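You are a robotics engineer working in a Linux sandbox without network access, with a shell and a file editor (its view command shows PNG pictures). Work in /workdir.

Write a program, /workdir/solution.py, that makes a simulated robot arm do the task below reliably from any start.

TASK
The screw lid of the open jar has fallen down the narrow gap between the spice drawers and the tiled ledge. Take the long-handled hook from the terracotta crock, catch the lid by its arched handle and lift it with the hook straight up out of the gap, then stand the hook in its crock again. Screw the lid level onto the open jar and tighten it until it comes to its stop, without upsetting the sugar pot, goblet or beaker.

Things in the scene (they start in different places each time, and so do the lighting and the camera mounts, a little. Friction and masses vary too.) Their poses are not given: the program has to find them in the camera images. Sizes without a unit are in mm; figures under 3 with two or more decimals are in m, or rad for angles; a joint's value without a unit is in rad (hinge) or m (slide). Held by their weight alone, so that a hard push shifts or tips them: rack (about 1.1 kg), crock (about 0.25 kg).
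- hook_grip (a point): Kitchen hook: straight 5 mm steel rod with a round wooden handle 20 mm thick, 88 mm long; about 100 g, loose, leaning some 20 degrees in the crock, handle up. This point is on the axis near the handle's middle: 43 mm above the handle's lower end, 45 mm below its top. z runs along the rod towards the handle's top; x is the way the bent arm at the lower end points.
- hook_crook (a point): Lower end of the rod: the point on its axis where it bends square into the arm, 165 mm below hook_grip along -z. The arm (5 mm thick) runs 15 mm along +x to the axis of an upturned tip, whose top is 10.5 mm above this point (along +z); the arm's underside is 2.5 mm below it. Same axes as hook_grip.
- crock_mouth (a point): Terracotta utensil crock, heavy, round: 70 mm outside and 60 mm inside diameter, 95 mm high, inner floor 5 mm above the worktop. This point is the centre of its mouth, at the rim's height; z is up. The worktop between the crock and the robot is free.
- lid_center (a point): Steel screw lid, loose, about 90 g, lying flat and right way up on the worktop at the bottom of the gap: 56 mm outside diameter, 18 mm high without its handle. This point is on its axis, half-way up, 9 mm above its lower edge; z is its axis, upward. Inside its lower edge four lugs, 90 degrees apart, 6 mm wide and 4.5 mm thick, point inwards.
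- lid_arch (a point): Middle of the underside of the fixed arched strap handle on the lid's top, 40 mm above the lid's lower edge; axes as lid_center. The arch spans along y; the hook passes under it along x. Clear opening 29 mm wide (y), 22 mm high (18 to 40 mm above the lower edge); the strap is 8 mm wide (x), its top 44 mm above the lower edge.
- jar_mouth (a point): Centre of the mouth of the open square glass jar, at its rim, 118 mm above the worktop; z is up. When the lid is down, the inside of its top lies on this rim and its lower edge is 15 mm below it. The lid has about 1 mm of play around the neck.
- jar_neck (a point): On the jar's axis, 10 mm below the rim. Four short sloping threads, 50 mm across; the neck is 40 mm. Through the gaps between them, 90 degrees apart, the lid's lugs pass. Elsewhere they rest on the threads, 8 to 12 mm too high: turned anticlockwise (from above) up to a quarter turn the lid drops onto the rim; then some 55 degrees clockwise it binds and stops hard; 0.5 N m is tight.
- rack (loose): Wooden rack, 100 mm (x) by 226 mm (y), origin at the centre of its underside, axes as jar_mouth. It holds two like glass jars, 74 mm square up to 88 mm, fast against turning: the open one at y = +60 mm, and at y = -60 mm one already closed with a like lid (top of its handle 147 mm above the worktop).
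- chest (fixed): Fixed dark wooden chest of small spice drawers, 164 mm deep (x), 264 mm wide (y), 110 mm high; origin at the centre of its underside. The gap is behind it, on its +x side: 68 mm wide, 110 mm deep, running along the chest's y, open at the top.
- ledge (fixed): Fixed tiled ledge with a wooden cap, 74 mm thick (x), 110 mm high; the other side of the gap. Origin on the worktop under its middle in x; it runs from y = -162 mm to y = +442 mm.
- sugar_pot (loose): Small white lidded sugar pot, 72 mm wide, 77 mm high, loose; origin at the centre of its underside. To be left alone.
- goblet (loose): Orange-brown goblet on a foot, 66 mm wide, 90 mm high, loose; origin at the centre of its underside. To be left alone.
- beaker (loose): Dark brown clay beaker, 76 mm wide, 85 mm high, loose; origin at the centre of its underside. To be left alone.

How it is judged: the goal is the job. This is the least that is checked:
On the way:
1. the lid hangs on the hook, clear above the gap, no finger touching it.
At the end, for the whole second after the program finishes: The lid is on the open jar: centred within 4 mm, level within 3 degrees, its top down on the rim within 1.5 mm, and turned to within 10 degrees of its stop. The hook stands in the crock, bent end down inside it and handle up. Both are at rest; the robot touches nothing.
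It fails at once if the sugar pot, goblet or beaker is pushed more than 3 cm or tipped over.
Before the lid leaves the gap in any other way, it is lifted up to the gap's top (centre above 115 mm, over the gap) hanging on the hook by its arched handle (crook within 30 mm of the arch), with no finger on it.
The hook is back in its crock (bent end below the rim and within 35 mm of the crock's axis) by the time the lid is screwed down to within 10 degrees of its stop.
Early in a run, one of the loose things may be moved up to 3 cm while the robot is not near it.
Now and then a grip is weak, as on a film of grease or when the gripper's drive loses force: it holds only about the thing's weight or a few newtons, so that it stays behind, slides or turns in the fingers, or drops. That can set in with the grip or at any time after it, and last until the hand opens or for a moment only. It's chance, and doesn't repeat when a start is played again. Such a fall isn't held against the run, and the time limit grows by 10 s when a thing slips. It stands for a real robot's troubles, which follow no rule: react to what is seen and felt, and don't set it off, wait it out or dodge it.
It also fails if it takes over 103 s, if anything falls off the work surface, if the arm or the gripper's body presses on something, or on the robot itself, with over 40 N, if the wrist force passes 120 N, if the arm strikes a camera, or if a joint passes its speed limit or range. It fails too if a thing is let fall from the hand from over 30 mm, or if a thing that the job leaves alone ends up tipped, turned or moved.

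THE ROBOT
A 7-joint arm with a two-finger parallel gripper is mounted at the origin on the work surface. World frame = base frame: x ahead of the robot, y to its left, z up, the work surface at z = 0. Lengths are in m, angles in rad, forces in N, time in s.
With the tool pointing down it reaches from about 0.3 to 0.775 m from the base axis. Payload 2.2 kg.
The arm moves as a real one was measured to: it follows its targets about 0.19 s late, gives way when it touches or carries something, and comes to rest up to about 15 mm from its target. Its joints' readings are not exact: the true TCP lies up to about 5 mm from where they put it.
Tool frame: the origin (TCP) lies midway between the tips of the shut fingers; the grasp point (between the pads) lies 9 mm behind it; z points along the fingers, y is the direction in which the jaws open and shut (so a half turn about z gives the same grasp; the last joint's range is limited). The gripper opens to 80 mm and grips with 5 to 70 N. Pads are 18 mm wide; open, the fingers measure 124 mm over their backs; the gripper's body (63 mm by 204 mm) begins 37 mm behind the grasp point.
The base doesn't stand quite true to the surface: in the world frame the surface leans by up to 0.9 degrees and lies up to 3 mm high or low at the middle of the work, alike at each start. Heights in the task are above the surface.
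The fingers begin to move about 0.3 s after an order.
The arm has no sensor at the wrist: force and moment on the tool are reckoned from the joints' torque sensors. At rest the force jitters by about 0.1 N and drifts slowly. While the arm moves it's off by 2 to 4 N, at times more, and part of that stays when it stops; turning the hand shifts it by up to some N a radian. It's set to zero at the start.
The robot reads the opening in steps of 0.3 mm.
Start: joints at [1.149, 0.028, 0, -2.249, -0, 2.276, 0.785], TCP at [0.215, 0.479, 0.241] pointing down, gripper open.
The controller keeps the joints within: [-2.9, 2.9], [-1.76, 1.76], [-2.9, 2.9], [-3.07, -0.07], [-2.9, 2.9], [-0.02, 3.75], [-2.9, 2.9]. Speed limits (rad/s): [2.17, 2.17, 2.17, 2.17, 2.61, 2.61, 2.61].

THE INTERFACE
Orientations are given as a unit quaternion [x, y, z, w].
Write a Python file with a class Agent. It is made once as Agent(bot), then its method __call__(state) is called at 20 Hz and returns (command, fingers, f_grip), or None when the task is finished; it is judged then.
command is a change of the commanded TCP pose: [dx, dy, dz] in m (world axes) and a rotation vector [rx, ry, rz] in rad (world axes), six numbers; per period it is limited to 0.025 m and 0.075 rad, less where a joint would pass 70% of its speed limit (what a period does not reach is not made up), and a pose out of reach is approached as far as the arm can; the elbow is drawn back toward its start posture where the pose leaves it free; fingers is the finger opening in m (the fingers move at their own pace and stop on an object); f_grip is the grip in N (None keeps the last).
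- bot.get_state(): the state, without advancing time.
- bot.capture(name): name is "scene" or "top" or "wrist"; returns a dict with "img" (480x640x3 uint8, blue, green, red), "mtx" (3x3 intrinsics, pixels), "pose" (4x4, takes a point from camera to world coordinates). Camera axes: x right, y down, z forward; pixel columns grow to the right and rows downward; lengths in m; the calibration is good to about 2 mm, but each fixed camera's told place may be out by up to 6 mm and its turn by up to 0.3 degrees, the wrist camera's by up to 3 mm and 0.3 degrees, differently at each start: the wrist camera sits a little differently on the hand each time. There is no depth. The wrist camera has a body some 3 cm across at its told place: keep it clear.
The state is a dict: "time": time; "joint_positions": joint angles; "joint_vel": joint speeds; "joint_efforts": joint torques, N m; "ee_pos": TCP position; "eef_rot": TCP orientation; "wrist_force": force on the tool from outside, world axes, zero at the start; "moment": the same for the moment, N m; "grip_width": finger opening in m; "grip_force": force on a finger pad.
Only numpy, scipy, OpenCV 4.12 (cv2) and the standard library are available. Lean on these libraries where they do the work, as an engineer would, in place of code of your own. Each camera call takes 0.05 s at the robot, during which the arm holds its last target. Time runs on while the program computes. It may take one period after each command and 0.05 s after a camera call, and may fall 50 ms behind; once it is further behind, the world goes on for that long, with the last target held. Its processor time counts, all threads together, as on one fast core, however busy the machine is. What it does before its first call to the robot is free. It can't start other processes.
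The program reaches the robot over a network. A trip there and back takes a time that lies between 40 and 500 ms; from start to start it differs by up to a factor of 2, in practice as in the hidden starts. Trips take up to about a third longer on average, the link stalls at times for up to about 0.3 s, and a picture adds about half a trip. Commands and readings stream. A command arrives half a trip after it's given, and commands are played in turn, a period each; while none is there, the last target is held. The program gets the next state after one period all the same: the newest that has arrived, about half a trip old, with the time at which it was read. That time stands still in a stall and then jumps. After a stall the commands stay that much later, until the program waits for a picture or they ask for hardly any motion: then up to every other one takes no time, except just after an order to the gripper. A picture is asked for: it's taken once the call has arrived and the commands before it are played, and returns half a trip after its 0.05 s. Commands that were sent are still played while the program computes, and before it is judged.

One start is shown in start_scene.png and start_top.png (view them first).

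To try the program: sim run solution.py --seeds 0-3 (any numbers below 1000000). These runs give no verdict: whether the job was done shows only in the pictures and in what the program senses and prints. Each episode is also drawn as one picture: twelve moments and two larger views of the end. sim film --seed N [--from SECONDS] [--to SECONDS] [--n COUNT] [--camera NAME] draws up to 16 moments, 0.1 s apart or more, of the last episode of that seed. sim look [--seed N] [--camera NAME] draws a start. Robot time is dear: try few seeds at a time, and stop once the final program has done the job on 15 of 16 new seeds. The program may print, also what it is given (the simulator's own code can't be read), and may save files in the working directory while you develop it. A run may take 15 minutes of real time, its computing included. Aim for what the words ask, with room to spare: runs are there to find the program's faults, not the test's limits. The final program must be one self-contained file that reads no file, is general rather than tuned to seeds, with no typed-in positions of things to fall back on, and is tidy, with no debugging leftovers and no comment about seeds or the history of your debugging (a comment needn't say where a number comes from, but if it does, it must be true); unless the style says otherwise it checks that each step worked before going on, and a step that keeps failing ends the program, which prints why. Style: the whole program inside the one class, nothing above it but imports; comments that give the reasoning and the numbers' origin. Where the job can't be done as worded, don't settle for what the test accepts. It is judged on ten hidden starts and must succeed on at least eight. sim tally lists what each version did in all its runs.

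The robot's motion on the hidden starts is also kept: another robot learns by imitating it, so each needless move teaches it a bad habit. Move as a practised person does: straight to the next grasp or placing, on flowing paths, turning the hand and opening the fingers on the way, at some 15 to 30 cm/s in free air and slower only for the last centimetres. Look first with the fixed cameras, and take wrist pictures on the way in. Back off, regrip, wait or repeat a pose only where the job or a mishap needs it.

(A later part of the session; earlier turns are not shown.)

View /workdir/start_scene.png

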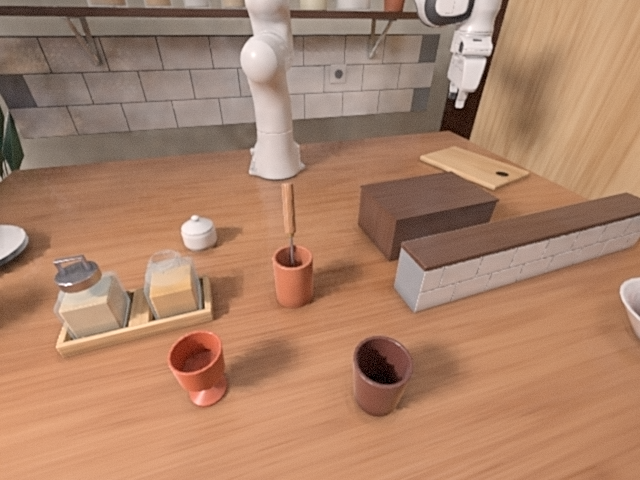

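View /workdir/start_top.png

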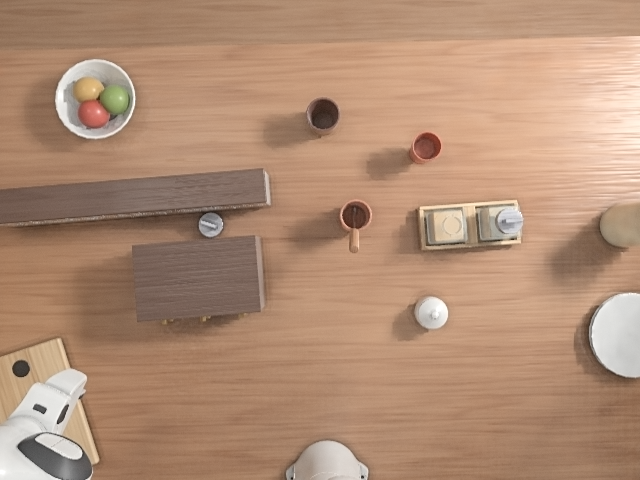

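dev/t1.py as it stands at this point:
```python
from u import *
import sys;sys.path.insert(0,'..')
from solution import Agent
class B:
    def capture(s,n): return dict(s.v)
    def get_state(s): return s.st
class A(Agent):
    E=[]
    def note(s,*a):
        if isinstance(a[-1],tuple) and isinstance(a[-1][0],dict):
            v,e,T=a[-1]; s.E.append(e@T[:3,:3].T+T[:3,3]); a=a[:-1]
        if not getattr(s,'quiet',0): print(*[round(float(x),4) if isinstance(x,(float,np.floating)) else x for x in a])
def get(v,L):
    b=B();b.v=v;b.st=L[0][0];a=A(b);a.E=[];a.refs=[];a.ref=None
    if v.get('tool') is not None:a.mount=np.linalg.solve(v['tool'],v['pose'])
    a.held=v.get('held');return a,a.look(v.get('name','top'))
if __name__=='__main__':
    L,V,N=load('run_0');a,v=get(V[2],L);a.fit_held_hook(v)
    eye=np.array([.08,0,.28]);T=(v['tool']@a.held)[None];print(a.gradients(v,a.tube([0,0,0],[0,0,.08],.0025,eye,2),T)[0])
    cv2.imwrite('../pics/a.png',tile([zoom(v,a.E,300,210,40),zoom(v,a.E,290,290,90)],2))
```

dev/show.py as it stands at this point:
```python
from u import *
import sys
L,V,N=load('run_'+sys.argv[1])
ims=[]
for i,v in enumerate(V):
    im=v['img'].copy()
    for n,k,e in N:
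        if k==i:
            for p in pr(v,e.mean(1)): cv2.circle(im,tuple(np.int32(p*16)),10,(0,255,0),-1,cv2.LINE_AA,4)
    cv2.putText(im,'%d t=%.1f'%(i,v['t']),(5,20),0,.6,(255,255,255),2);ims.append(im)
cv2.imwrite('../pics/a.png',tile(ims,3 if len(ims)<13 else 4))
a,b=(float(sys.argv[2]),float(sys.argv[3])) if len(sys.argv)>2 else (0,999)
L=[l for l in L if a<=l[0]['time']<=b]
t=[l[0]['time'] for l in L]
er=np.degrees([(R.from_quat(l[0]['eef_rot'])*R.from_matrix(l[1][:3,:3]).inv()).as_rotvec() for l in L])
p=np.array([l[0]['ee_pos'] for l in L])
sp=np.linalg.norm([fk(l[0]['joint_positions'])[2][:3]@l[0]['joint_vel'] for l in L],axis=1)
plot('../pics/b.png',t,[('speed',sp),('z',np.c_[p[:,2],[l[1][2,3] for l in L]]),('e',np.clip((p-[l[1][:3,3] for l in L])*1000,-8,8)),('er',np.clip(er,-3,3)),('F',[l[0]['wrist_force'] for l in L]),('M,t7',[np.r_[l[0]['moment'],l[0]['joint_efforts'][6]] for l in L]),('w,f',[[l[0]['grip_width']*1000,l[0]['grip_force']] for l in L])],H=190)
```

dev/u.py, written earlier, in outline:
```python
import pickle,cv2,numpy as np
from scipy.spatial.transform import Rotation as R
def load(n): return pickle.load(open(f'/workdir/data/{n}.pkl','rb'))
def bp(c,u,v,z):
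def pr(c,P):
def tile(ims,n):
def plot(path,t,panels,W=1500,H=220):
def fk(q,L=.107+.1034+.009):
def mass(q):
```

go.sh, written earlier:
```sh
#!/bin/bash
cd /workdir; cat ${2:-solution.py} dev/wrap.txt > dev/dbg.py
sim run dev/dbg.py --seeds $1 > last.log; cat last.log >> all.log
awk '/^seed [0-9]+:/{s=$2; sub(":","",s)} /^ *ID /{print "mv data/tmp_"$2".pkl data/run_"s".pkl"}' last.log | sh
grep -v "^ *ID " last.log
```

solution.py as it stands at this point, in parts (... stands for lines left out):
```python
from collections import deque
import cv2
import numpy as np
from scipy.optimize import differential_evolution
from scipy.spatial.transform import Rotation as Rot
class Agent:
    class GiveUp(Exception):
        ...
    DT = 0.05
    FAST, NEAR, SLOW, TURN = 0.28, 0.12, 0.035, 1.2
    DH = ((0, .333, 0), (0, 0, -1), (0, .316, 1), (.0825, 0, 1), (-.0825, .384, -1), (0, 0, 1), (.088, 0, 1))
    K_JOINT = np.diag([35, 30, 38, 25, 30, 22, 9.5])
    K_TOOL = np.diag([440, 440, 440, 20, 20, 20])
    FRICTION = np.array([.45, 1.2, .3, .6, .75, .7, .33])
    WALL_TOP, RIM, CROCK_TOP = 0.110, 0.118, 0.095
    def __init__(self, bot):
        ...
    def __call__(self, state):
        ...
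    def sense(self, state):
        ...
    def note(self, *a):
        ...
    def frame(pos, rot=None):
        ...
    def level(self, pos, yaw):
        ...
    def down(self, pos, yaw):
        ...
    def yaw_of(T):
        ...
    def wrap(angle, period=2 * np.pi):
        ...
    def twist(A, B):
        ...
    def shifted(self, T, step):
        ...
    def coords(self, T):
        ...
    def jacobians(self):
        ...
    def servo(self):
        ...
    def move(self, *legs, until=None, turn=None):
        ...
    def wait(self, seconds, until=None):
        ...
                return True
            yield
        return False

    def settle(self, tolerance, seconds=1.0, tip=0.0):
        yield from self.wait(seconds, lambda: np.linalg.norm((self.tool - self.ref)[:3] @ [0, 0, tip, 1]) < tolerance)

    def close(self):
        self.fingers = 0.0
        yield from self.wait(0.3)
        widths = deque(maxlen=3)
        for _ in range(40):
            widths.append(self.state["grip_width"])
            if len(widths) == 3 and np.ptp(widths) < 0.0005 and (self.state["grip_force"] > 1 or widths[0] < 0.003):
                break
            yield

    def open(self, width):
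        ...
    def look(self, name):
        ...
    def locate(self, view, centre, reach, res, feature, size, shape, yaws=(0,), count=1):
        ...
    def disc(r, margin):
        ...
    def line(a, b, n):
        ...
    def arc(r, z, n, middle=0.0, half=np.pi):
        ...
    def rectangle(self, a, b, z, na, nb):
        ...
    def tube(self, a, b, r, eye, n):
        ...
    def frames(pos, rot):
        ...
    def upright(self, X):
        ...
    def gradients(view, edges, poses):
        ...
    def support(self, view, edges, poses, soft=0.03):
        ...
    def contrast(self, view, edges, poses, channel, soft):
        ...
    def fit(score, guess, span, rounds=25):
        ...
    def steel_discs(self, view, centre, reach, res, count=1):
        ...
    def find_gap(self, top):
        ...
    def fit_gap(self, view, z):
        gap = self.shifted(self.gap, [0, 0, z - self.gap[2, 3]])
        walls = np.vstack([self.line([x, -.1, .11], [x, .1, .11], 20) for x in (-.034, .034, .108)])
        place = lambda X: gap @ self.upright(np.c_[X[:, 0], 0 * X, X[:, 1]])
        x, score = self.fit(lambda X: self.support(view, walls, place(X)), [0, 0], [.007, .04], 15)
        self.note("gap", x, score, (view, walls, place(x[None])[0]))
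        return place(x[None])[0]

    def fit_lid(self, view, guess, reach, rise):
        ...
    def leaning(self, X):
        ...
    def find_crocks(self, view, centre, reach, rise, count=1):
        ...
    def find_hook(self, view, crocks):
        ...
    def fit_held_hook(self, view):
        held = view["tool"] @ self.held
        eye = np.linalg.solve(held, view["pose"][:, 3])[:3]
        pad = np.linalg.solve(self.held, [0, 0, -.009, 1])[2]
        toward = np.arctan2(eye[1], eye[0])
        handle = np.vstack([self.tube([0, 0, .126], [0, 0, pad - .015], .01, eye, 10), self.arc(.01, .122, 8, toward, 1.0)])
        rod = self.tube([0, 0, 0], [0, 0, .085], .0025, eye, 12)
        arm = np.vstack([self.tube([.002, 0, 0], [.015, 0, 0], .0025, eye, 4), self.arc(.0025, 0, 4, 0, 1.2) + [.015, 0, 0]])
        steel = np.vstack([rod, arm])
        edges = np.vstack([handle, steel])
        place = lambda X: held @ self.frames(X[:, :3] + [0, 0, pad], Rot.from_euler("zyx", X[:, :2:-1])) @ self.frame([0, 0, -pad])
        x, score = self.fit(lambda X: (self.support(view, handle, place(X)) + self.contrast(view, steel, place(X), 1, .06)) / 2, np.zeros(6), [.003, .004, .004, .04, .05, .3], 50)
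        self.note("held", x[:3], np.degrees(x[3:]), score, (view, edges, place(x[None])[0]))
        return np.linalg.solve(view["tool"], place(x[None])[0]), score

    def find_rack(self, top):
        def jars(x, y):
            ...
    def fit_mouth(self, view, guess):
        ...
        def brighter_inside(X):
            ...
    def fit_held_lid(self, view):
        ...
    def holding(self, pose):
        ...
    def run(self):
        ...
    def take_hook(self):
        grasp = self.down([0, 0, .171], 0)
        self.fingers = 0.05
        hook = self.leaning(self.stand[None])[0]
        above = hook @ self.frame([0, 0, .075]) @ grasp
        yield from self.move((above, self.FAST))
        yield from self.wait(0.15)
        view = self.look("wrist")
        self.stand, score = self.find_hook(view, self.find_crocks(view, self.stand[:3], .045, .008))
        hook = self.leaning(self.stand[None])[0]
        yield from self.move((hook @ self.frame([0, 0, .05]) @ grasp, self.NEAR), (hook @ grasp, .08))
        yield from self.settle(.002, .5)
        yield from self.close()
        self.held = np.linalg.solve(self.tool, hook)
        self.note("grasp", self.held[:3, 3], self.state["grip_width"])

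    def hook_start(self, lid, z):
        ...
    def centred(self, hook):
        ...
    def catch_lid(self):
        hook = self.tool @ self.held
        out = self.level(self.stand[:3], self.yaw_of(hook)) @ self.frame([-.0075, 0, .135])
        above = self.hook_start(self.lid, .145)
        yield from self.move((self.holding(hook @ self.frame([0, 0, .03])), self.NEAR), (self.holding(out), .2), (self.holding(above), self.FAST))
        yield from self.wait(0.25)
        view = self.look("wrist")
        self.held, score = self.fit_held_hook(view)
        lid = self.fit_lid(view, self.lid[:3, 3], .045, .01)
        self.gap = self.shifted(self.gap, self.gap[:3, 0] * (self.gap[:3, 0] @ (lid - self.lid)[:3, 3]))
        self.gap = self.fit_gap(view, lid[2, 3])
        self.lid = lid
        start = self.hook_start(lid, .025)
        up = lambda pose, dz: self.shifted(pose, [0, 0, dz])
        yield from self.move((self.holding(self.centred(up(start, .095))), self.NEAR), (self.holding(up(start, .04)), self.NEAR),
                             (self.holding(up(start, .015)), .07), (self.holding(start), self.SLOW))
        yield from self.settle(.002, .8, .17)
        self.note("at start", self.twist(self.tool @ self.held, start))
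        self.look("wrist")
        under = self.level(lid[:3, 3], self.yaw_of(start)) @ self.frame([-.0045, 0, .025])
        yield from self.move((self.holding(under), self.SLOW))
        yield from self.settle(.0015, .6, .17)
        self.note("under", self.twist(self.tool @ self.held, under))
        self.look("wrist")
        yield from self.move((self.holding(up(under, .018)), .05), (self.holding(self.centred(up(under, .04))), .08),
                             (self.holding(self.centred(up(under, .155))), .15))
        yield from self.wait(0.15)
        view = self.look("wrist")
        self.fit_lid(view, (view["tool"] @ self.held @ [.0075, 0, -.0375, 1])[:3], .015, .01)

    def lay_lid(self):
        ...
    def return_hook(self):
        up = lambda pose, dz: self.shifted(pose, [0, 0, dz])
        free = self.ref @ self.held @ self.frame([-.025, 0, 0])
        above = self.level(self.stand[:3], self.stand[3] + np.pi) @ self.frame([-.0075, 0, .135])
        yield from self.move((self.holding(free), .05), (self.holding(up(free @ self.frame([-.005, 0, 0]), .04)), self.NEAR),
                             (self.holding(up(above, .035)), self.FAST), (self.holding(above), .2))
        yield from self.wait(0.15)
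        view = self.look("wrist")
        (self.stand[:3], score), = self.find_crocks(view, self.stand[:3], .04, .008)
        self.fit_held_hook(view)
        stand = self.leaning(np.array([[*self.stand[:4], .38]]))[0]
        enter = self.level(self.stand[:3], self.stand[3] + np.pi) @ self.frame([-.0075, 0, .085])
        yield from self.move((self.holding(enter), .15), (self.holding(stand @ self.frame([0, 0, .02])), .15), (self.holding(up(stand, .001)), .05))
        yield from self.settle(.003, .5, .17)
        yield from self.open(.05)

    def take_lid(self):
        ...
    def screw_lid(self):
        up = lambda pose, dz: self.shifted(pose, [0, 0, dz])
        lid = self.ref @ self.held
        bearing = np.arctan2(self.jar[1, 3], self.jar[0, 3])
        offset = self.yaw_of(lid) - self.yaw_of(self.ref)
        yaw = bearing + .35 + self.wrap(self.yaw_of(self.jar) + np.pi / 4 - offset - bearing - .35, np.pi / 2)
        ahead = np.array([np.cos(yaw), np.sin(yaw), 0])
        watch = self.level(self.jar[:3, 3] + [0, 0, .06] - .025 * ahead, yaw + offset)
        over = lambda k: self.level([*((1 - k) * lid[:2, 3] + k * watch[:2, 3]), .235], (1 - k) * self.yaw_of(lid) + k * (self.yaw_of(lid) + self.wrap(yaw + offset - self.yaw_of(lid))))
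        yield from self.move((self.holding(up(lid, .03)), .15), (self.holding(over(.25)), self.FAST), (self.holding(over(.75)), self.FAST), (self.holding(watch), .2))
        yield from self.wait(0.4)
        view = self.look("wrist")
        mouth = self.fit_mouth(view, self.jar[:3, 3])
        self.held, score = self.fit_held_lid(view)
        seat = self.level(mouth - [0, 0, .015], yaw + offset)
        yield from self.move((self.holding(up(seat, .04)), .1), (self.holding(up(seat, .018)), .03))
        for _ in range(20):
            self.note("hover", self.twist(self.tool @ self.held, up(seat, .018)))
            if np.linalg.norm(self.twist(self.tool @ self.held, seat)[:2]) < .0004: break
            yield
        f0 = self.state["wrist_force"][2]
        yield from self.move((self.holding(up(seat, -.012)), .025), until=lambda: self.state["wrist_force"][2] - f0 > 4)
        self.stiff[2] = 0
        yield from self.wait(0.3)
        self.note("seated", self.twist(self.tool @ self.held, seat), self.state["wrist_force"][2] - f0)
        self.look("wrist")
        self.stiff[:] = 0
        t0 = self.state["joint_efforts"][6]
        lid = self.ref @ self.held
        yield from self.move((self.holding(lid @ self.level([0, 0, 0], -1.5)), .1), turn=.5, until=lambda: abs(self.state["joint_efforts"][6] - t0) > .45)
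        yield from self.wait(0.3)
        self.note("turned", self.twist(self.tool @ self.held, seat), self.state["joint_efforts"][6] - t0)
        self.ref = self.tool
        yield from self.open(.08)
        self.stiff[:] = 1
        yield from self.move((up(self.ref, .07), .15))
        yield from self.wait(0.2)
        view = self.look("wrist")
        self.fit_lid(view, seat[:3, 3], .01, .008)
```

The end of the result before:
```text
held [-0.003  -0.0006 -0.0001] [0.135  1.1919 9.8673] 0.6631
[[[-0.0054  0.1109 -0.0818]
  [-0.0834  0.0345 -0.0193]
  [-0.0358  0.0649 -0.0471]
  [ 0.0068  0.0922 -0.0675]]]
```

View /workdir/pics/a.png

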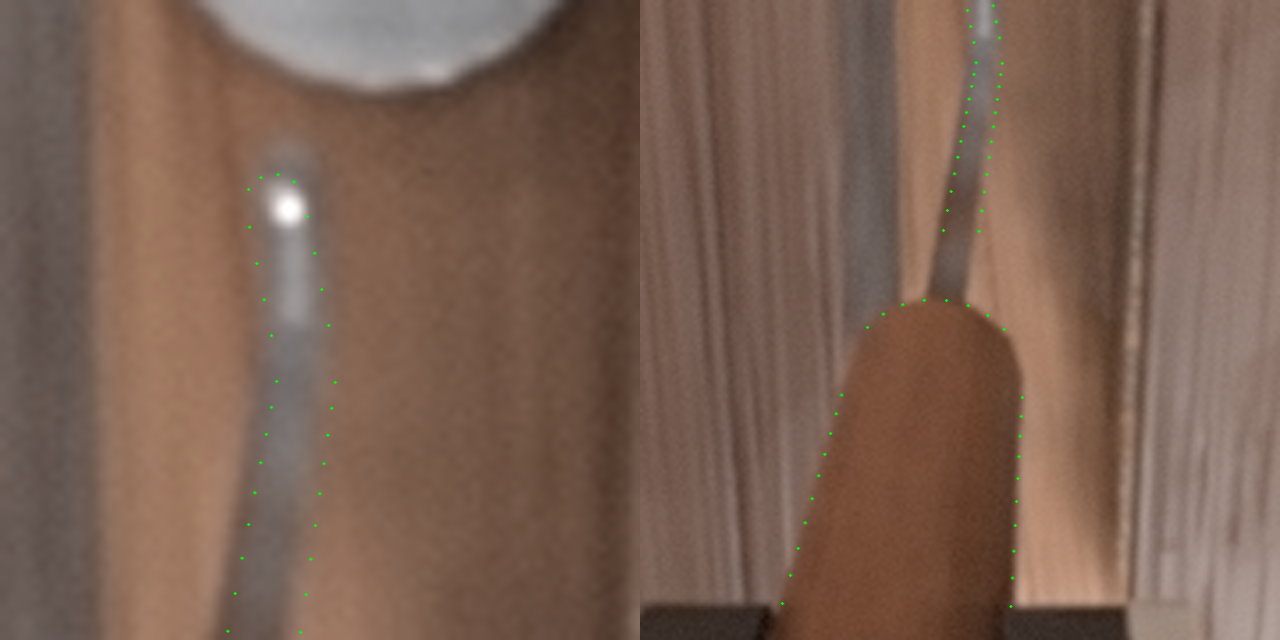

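```bash
cd /workdir; python3 - <<'E'
s=open('solution.py').read()
a=s.index("        place = lambda X: held @ self.frames(X[:, :3] + [0, 0, pad]");b=s.index("        self.note(\"held\"")
s=s[:a]+'''        place = lambda X: held @ self.frames(X[:, :3] * [1, 1, 0], Rot.from_euler("zyx", np.c_[X[:, 4], (X[:, 2:4] - X[:, :2]) / [.122, -.122]])) @ self.frame([-.008, 0, 0]) @ self.frame([.008, 0, 0])
        x, score = self.fit(lambda X: (self.support(view, handle, place(X)) + self.contrast(view, rod, place(X), 1, .06) / 2 + self.contrast(view, arm, place(X), 1, .06) / 2) / 2, np.zeros(5), [.012, .007, .007, .005, .4], 45)
'''.replace(" @ self.frame([-.008, 0, 0]) @ self.frame([.008, 0, 0])","")+s[b:]
s=s.replace('self.note("held", x[:3], np.degrees(x[3:])','self.note("held", x[:4], np.degrees(x[4:])')
s=s.replace('''    def close(self):''','''    def feel(self, pose, speed, force):
        forces = deque([self.state["wrist_force"][2]] * 12, 12)

        def touched():
            forces.append(self.state["wrist_force"][2])
            return forces[-1] - np.median(list(forces)[:6]) > force
        self.stiff[2] = 0
        hit = (yield from self.move(*pose, until=touched)) or (yield from self.wait(0.4, touched))
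        self.stiff[2] = 1
        return hit

    def close(self):''')
s=s.replace("def feel(self, pose, speed, force)","def feel(self, pose, force)")
s=s.replace('''        yield from self.move((self.holding(self.centred(up(start, .095))), self.NEAR), (self.holding(up(start, .04)), self.NEAR),
                             (self.holding(up(start, .015)), .07), (self.holding(start), self.SLOW))
''','''        hit = yield from self.feel([(self.holding(self.centred(up(start, .095))), self.NEAR), (self.holding(up(start, .04)), self.NEAR),
                             (self.holding(up(start, .01)), .08), (self.holding(up(start, -.022)), .03)], 2.5)
        dz = (self.tool @ self.held)[2, 3] - .0205 - lid[2, 3]
        self.note("touch", hit, dz, lid[2, 3] + dz)
        lid[2, 3] += dz
        self.gap[2, 3] = lid[2, 3]
        start = up(start, dz)
        self.ref = self.holding(start)
        self.refs.extend([self.ref] * 16)
        self.model = self.tool
        yield from self.wait(0.3)
''')
s=s.replace("yield from self.settle(.002, .8, .17)","yield from self.settle(.0015, .8, .17)")
s=s.replace('''        self.look("wrist")
        under =''','''        under =''')
s=s.replace('''self.frame([-.025, 0, 0])''','''self.frame([-.033, 0, 0])''')
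s=s.replace('''self.frame([-.0075, 0, .135])
        yield from self.move((self.holding(free), .05), (self.holding(up(free @ self.frame([-.005, 0, 0]), .04)), self.NEAR),
                             (self.holding(up(above, .035)), self.FAST), (self.holding(above), .2))''','''self.frame([-.0075, 0, .17])
        yield from self.move((self.holding(free), .06), (self.holding(up(free @ self.frame([-.005, 0, 0]), .04)), self.NEAR),
                             (self.holding(above), self.FAST))''')
s=s.replace('''        place = lambda X: gap @ self.upright(np.c_[X[:, 0], 0 * X, X[:, 1]])
        x, score = self.fit(lambda X: self.support(view, walls, place(X)), [0, 0], [.007, .04], 15)''','''        place = lambda X: gap @ self.upright(np.c_[X[:, 0], 0 * X[:, 0], X[:, 2], X[:, 1]])
        x, score = self.fit(lambda X: self.support(view, walls, place(X)), [0, 0, 0], [.009, .04, .008], 25)''')
s=s.replace("self.gap = self.fit_gap(view, lid[2, 3])","self.gap = self.fit_gap(view, 0)")
s=s.replace("lid = self.fit_lid(view, self.lid[:3, 3], .045, .01)","lid = self.fit_lid(view, self.lid[:3, 3], .045, 0)")
s=s.replace('''t0 = self.state["joint_efforts"][6]''','''t0 = self.state["moment"][2]''').replace('''abs(self.state["joint_efforts"][6] - t0) > .45''','''self.state["moment"][2] - t0 > .45''').replace('''self.state["joint_efforts"][6] - t0''','''self.state["moment"][2] - t0''')
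open('solution.py','w').write(s)
E
cd dev; python3 t1.py; cp ../pics/a.png ../pics/c.png; cd ..; ./go.sh 0; cd dev; python3 show.py 0
```

View /workdir/pics/a.png

View /workdir/pics/b.png

```text
held [-0.004  -0.0004 -0.0042 -0.0004] [8.6625] 0.679
[[[-0.0054  0.1109 -0.0818]
  [-0.0834  0.0345 -0.0193]
  [-0.0358  0.0649 -0.0471]
  [ 0.0068  0.0922 -0.0675]]]
seed 0: ran (42.23 s, 0.95 s of it while the program computed)
  peaks (forces smoothed over 0.04 s; joint_speed as a share of its limit): {'wrist_N': 7.1, 'joint_speed': 0.52}
  printed:
    0.29 lid [ 0.5866  0.2852 -0.    ] 86.4288 0.4444 1.1198
    0.29 crock (array([ 0.7415, -0.2007, -0.    , -0.    ]), np.float64(0.7098537087440491))
    0.29 hook [ 0.6367 -0.0364 -0.    ] [174.0211  24.9337] 0.6621
    0.29 trip 0.0867
    3.38 crock (array([ 0.6337, -0.0382,  0.0004, -0.    ]), np.float64(0.5910516381263733))
    3.38 hook [ 0.6352 -0.0385  0.0004] [174.4412  26.3808] 0.7088
    5.84 grasp [-0.0014  0.0004  0.1708] 0.0188
    5.84 room 0.0313 86.4288
    9.12 held [-0.0052 -0.0004 -0.0046 -0.0005] [8.1377] 0.6808
    9.12 lid [ 0.5888  0.2773 -0.    ] 84.7118 0.5287 1.0386
    9.12 gap [-0.0033 -0.0194  0.0018] 0.7178
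    9.12 room 0.0291 84.7118
    11.14 touch True -0.0007 -0.0007
    11.74 at start [ 0.0002  0.0005 -0.0007  0.0031 -0.0013 -0.0037]
    12.70 under [-0.001  -0.0008  0.0005 -0.0008 -0.0016  0.0039]
    14.97 lid [0.5895 0.2806 0.1447] 81.5666 0.4279 0.7977
    17.13 rest [-0.0012  0.0005  0.0006 -0.0027  0.002  -0.0013]
    19.92 crock (array([ 0.6323, -0.0448, -0.0017, -0.    ]), np.float64(0.6397525072097778))
    19.92 held [ 0.001  -0.0005  0.0006 -0.0007] [2.7867] 0.6241
    25.40 crock (array([ 0.6347, -0.0383, -0.0017, -0.    ]), np.float64(0.7161290049552917))
    25.40 hook [ 0.6357 -0.0398 -0.0017] [179.0049  26.2725] 0.7132
    25.40 rack [ 0.5609 -0.3843  0.     -0.1914] 0.753
    25.40 lid [0.4639 0.1908 0.113 ] 35.6859 0.4335 0.8113
    28.07 grasp [0.0002 0.0002 0.0048] 0.0551
    31.76 mouth [ 0.5677 -0.3321  0.1192] 0.5984 0.5355
    31.76 heldlid [-0.0024  0.002   0.0072] [0.0002 0.0002 0.0048] 0.7766
    33.06 hover [ 0.0011 -0.0031  0.0041  0.0081 -0.0011 -0.0002]
    33.12 hover [ 0.0012 -0.0032  0.0029  0.0091 -0.0023 -0.0008]
    33.16 hover [ 0.0013 -0.0033  0.002   0.0094 -0.0026 -0.001 ]
    33.22 hover [ 0.0011 -0.0034  0.0011  0.0084 -0.0019 -0.0007]
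    33.27 hover [ 0.0008 -0.0035  0.0007  0.006  -0.0002 -0.0001]
    33.31 hover [ 0.0006 -0.0036  0.0005  0.0035  0.0014  0.0002]
    33.37 hover [ 0.0005 -0.0037  0.0004  0.0003  0.0033  0.0006]
    33.42 hover [ 0.0005 -0.0037  0.0004 -0.0019  0.0045  0.0008]
    33.47 hover [ 0.0006 -0.0035  0.0003 -0.0035  0.0053  0.0009]
    33.51 hover [ 0.0007 -0.0033  0.0002 -0.0043  0.0055  0.001 ]
    33.56 hover [ 0.001  -0.0028  0.     -0.0044  0.0052  0.0009]
    33.61 hover [ 0.0013 -0.0021 -0.0002 -0.0039  0.0046  0.0013]
    33.66 hover [ 0.0017 -0.0013 -0.0004 -0.0027  0.0035  0.0021]
    33.71 hover [ 0.0021 -0.0006 -0.0007 -0.001   0.0023  0.0026]
    33.77 hover [ 0.0023 -0.0001 -0.001   0.0013  0.0008  0.0026]
    33.81 hover [ 0.0023  0.0001 -0.0012  0.0029 -0.0002  0.0023]
    33.86 hover [ 0.0022  0.     -0.0014  0.0046 -0.0011  0.0015]
    33.91 hover [ 0.002  -0.0003 -0.0015  0.0059 -0.0018  0.0005]
    33.96 hover [ 0.0017 -0.0007 -0.0016  0.0067 -0.0021 -0.0006]
    34.02 hover [ 0.0013 -0.0013 -0.0016  0.0068 -0.0021 -0.0017]
    35.57 seated [ 0.0004 -0.0006 -0.0001 -0.001  -0.0055 -0.0007] 7.9067
    39.23 turned [-0.0007  0.0032 -0.0107 -0.0048  0.0017 -1.4841] -0.2161
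    40.83 lid [ 0.5671 -0.3288  0.1025] 122.8587 0.4408 0.7501
seed 0 drawn, picture: /workdir/pics/film_43_0.png
1 run
```

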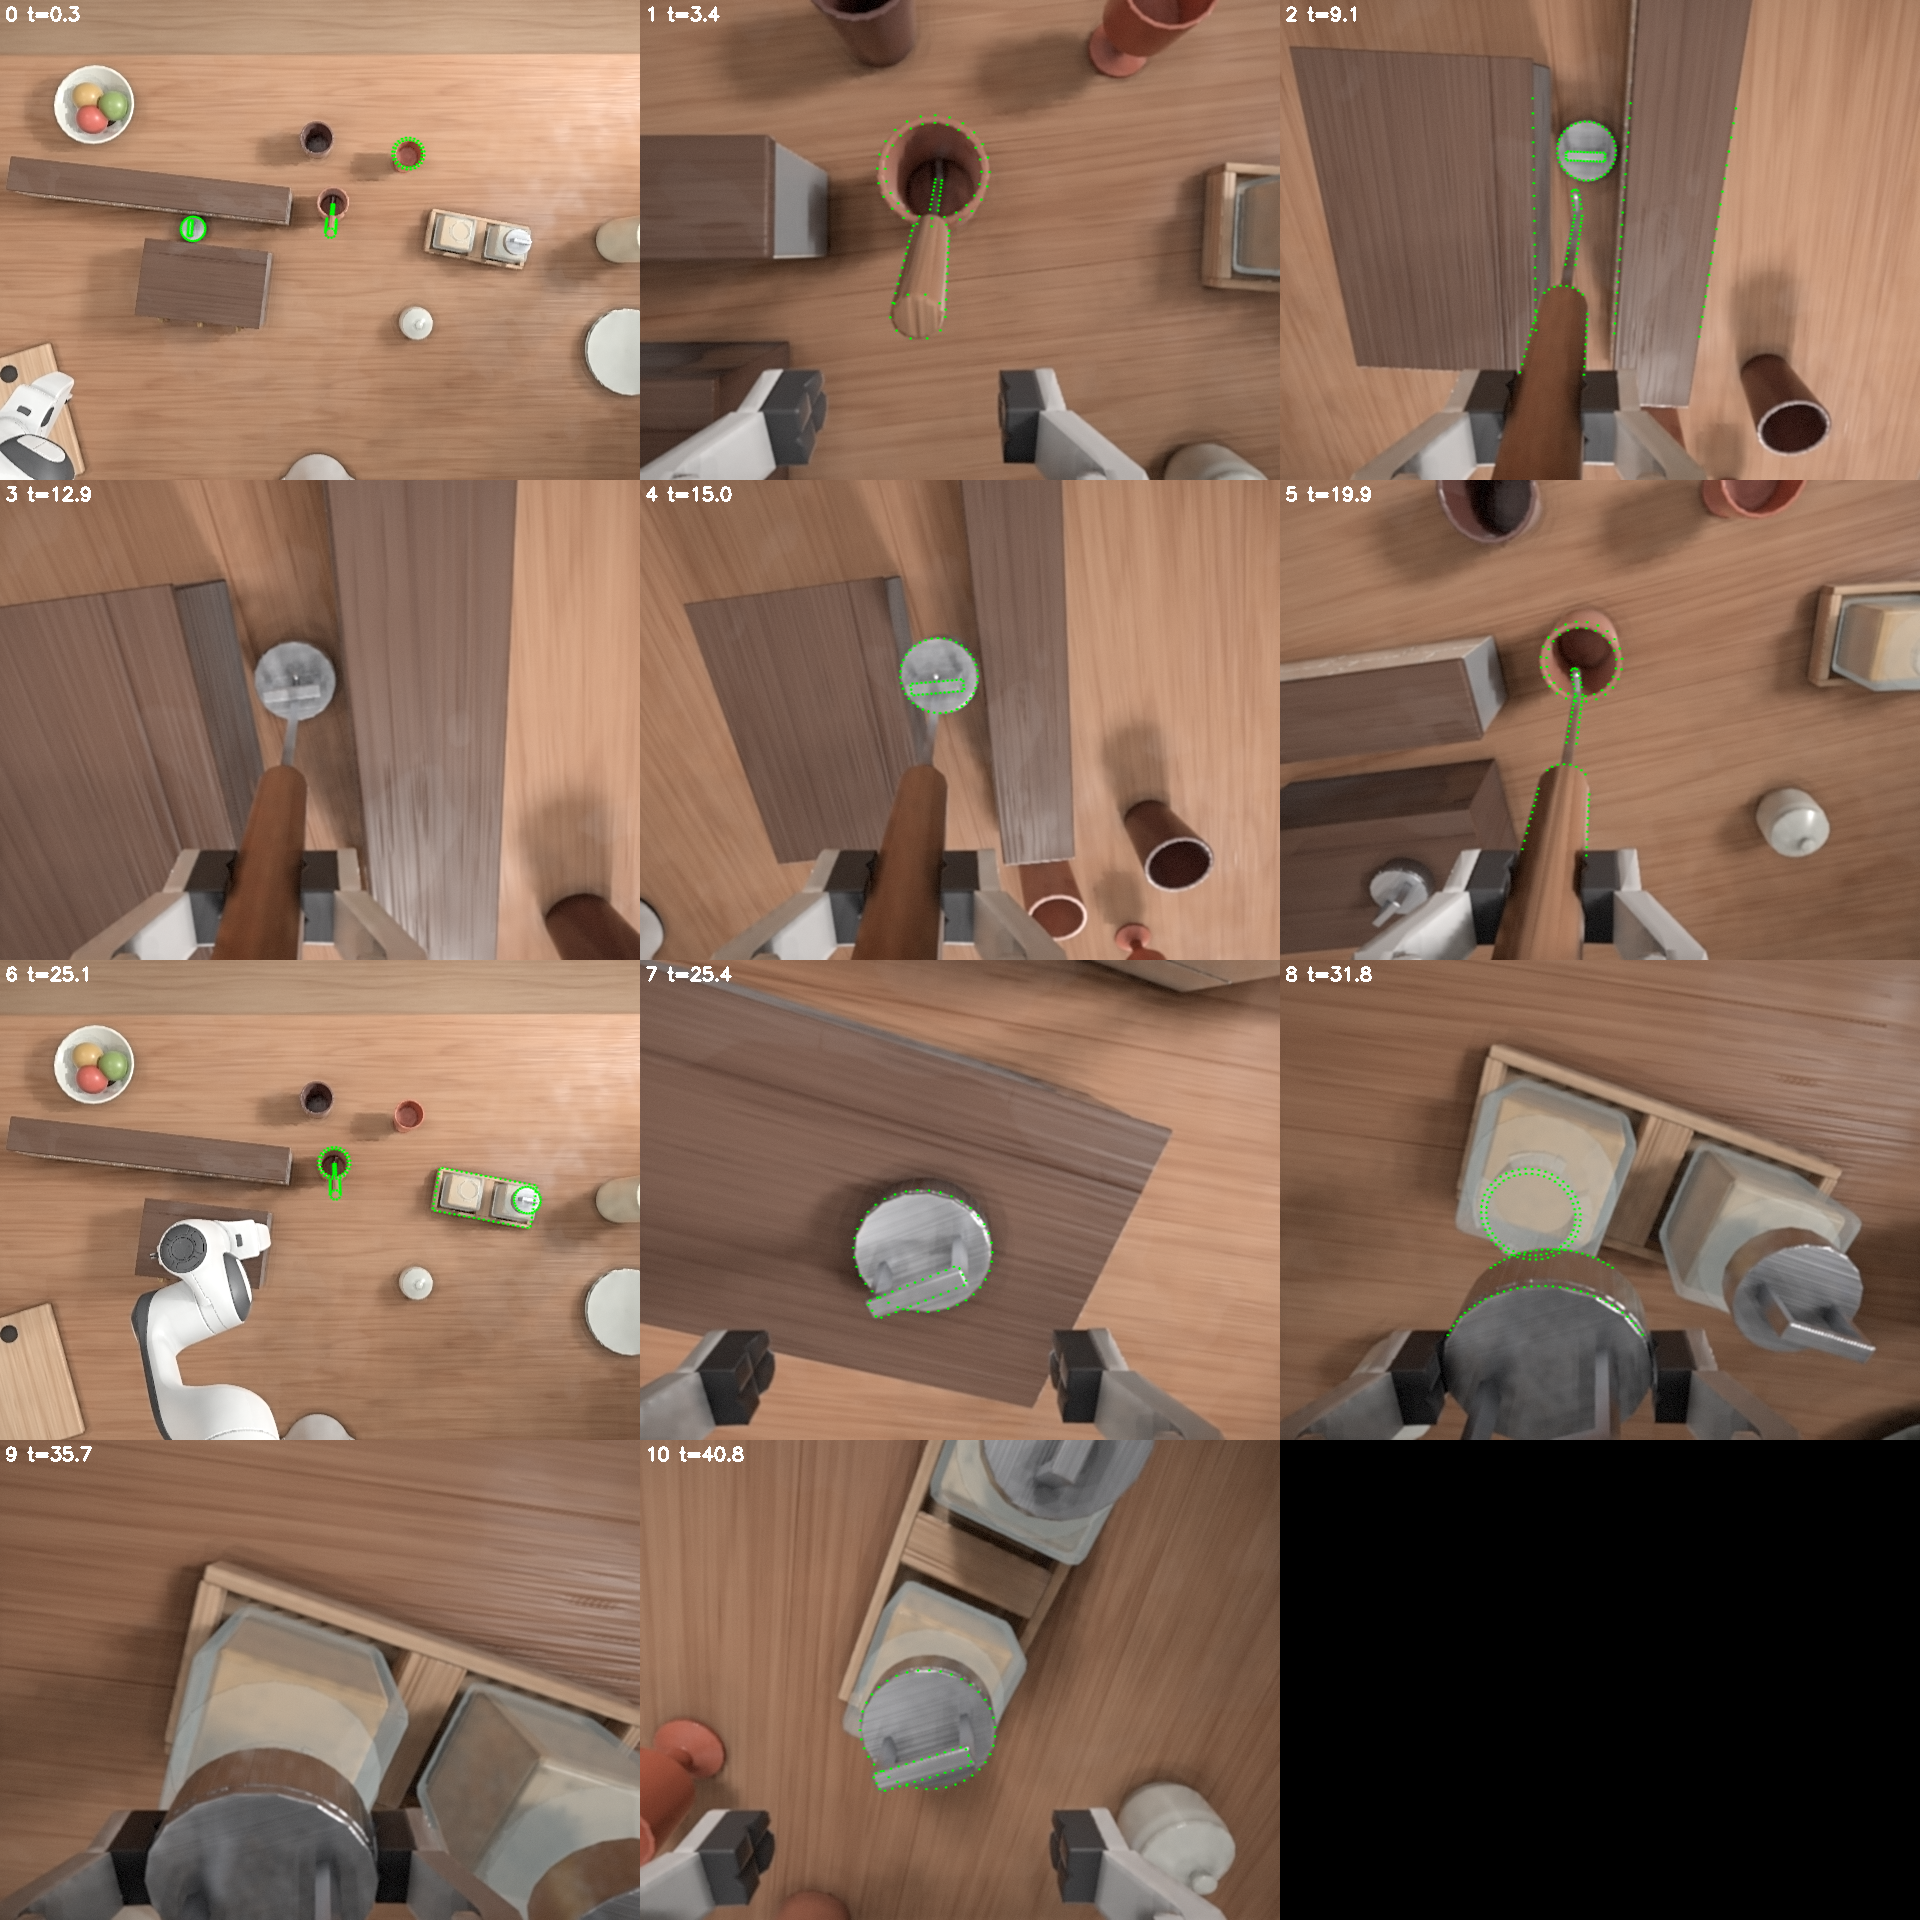

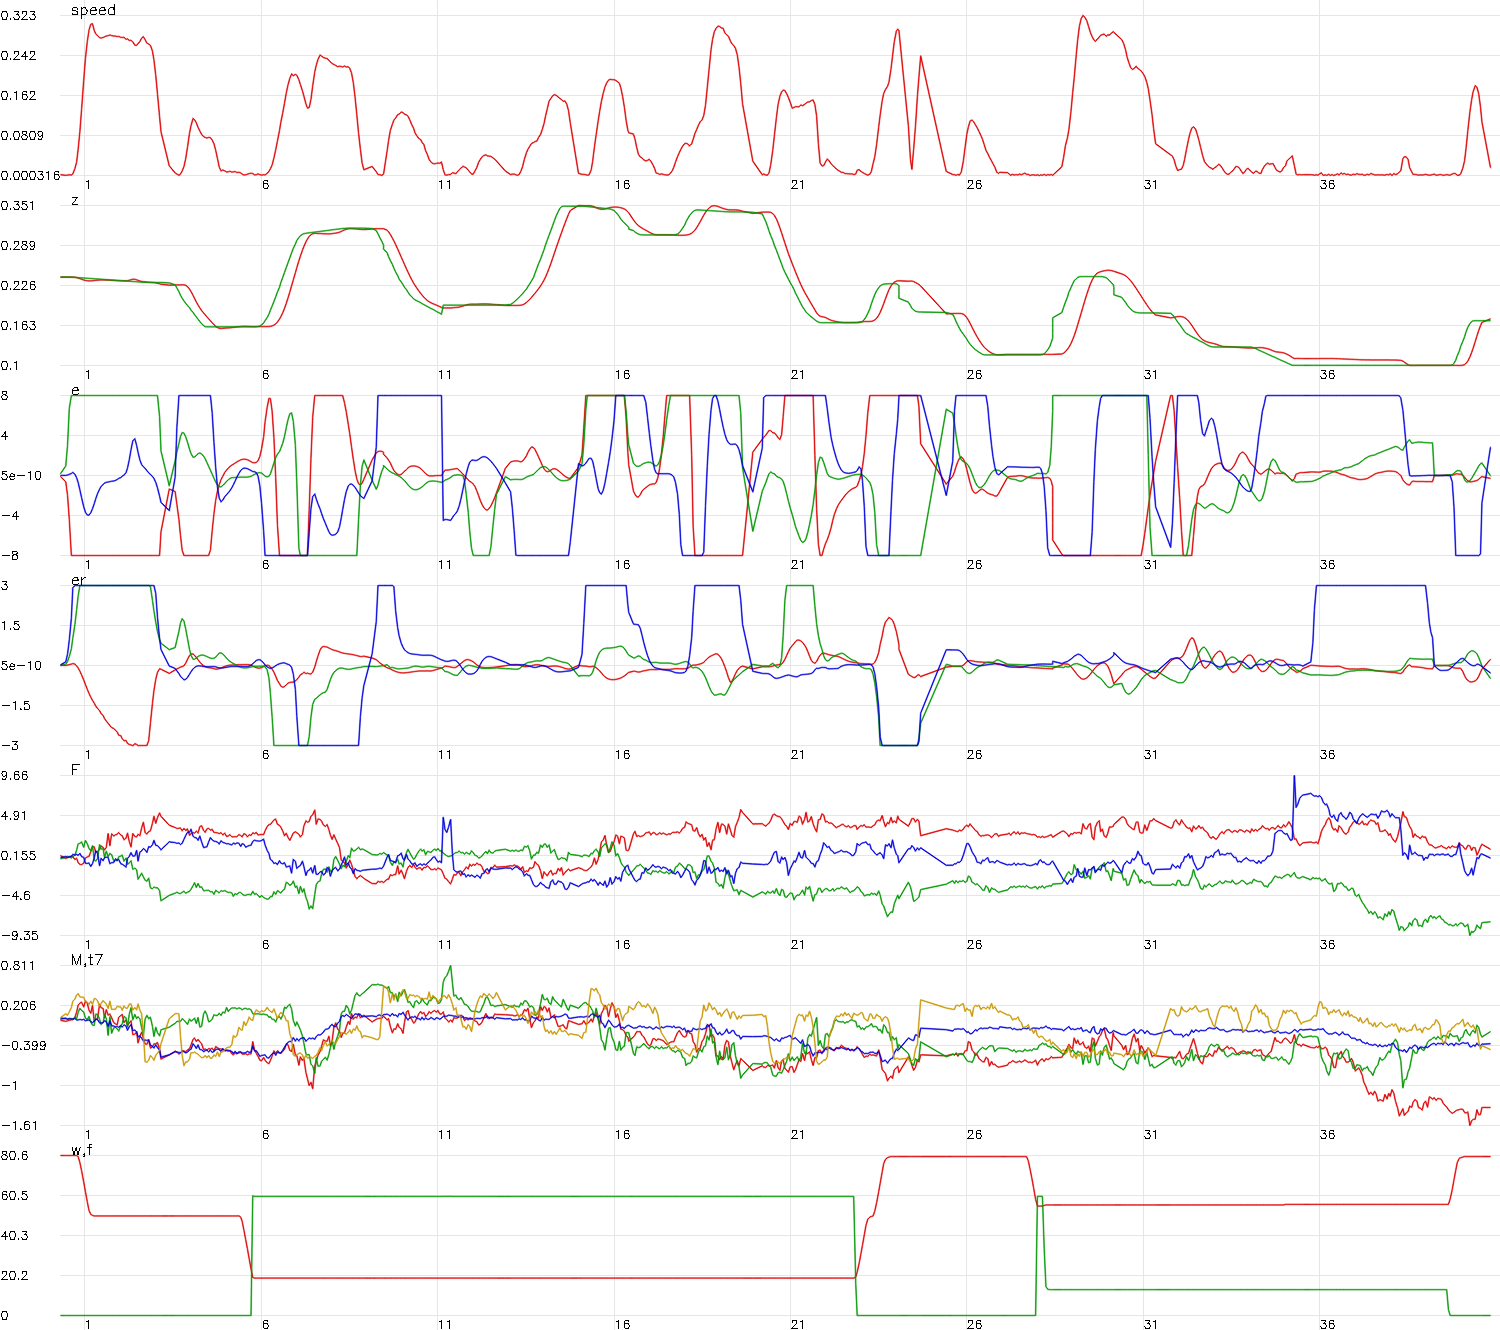

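```bash
cd /workdir/dev; cp ../data/run_0.pkl ../data/id_a.pkl; cat > ident3.py <<'E'
from u import *
import sys
from scipy.optimize import least_squares
L,V,N=load(sys.argv[1]);L=L[:-1]
t=np.array([l[0]['time'] for l in L]);q=np.array([l[0]['joint_positions'] for l in L]);v=np.array([l[0]['joint_vel'] for l in L])
def ik(k,mx):
    qc=q[0].copy();out=[]
    for l in L:
        for it in range(2):
            p,Rm,J=fk(qc,.2192);e=np.r_[l[2][:3,3]-p,R.from_matrix(l[2][:3,:3]@Rm.T).as_rotvec()]
            Ji=np.linalg.pinv(J);qc=qc+Ji@e
            if it==0: qc+=(np.eye(7)-Ji@J)[:,2]*np.clip(-k*qc[2],-mx,mx)
        out.append(qc.copy())
    return np.array(out)
Q0=ik(.045,.01);Qk=(ik(.055,.01)-Q0)/.01;Qm=(ik(.045,.007)-Q0)/-.003
pt=[x['t'] for x in V];ok=np.ones(len(t));bad=False;tc=t.copy()
for i in range(1,len(t)):
    if any(abs(t[i]-x)<1e-6 for x in pt): bad=False;ok[max(0,i-1):i+8]=0
    elif t[i]-t[i-1]<.005: bad=True
    if bad: ok[i]=0
t=t+np.arange(len(t))*1e-6
Ms=np.array([mass(x) for x in q]);Js0=np.array([fk(x,.107)[2] for x in q]);Js1=np.array([fk(x,.2192)[2] for x in q])
F=np.array([l[0]['wrist_force'] for l in L])
ok[(t>11)&(t<11.6)]=0;ok[t>34.5]=0
dt=.01;tt=np.arange(t[0],34.5,dt);idx=np.clip(np.searchsorted(t,tt),0,len(t)-1)
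def sim(X):
    B=len(X);Kq=np.exp(X[:,:7]);Dq=np.exp(X[:,7:14]);Fc=np.exp(X[:,14:21]);kx,kr,dx,dr=np.exp(X[:,21:25]).T;tau,k,w=X[:,25:28].T;bias=X[:,28:35];dm=X[:,35];mx=X[:,36];ms=X[:,37]
    qcs=np.array([np.array([np.interp(tt-tau[b],t,(Q0+Qk*(k[b]-.045)+Qm*(mx[b]-.01))[:,j]) for j in range(7)]).T for b in range(B)])
    x=np.tile(q[0],(B,1));xd=np.zeros((B,7));out=[];fr=np.zeros((B,7))
    KX=np.c_[kx,kx,kx,kr,kr,kr];DX=np.c_[dx,dx,dx,dr,dr,dr];I=np.eye(7);last=-1
    for n in range(len(tt)):
        i=idx[n]
        if i!=last:
            J=Js0[i]*(1-w[:,None,None])+Js1[i]*w[:,None,None];JT=J.transpose(0,2,1)
            K=JT@(KX[:,:,None]*J)+Kq[:,:,None]*I;D=JT@(DX[:,:,None]*J)+Dq[:,:,None]*I
            M=Ms[i]+ms[:,None,None]*I;last=i;Ai=np.linalg.inv(M/dt+D+K*dt)
            if not ok[i]: x=np.tile([np.interp(tt[n],t,q[:,j]) for j in range(7)],(B,1));xd=np.tile(v[i],(B,1))
        b=(M@xd[:,:,None]/dt+K@(qcs[:,n]-x)[:,:,None])[:,:,0]+bias+dm[:,None]*(Js1[i][2])
        xd=(Ai@(b-fr)[:,:,None])[:,:,0]
        for it in range(3):
            for j in range(7):
                f=np.clip(fr[:,j]+xd[:,j]/Ai[:,j,j],-Fc[:,j],Fc[:,j]);xd-=Ai[:,:,j]*(f-fr[:,j])[:,None];fr[:,j]=f
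        x=x+xd*dt;out.append(x)
    out=np.array(out)
    return np.array([[np.interp(t,tt+dt,out[:,b,j]) for j in range(7)] for b in range(B)]).transpose(0,2,1)
x0=np.r_[np.log([40,30,50,25,35,25,10]),np.log([4,6,5,5,3,2,1]),np.log([.5,1.2,.3,.7,.7,.6,.33]),np.log([450,15,37,2]),.18,.045,0,[0]*8,.01,0]
W=ok[:,None]/(1+np.abs(v).max(1,keepdims=True)*5)
def res(X):
    d=(sim(X)-q)*W;c=np.einsum('nij,bnj->bni',Js1[:,:3],d)
    return np.c_[d.reshape(len(X),-1)*500,c.reshape(len(X),-1)*2000,(X-x0)*np.r_[[20]*14,[5]*11,0,0,0,[10]*7,1,0,10]]
def jac(x):
    h=np.r_[[.02]*25,.003,.0005,.02,[.01]*8,.0002,.01];r=res(np.vstack([x,x+np.diag(h)]));return ((r[1:]-r[0])/h[:,None]).T
s=least_squares(lambda x:res(x[None])[0],x0,jac,max_nfev=25,x_scale='jac',loss='soft_l1')
x=s.x;np.save('arm2.npy',x);print(s.fun.std());print(np.exp(x[:7]),np.exp(x[7:14]),np.exp(x[14:21]),np.exp(x[21:25]),x[25:],sep='\n')
e=(sim(x[None])[0]-q)*ok[:,None]
plot('../pics/b.png',t,[('err mrad',e*1000),('cart mm',np.einsum('nij,nj->ni',Js1,e)[:,:3]*1000),('vel',np.clip(v,-.1,.1))],H=300)
E
export OMP_NUM_THREADS=1 OPENBLAS_NUM_THREADS=1; time python3 ident3.py id_a
```

View /workdir/pics/b.png

```text
0.9686810725675675
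[20.0495 36.8787 50.2571 24.373  42.0102 22.3463  9.5477]
[2.6593 7.873  7.9802 4.9767 2.9765 2.0234 0.9762]
[0.3226 0.9908 0.5499 0.6558 1.8727 0.7515 0.406 ]
[324.2893  19.6166  32.9783   2.9093]
[ 0.1889  0.0301  0.0663 -0.0393 -0.0845  0.2721  0.3172 -0.7223  0.1497  0.1655 -2.5038  0.013  -0.0173]
scipy/optimize/_lsq/least_squares.py:235: RuntimeWarning: overflow encountered in square
  z = (f / f_scale) ** 2

real	1m1.570s
user	0m57.097s
sys	0m4.270s
```

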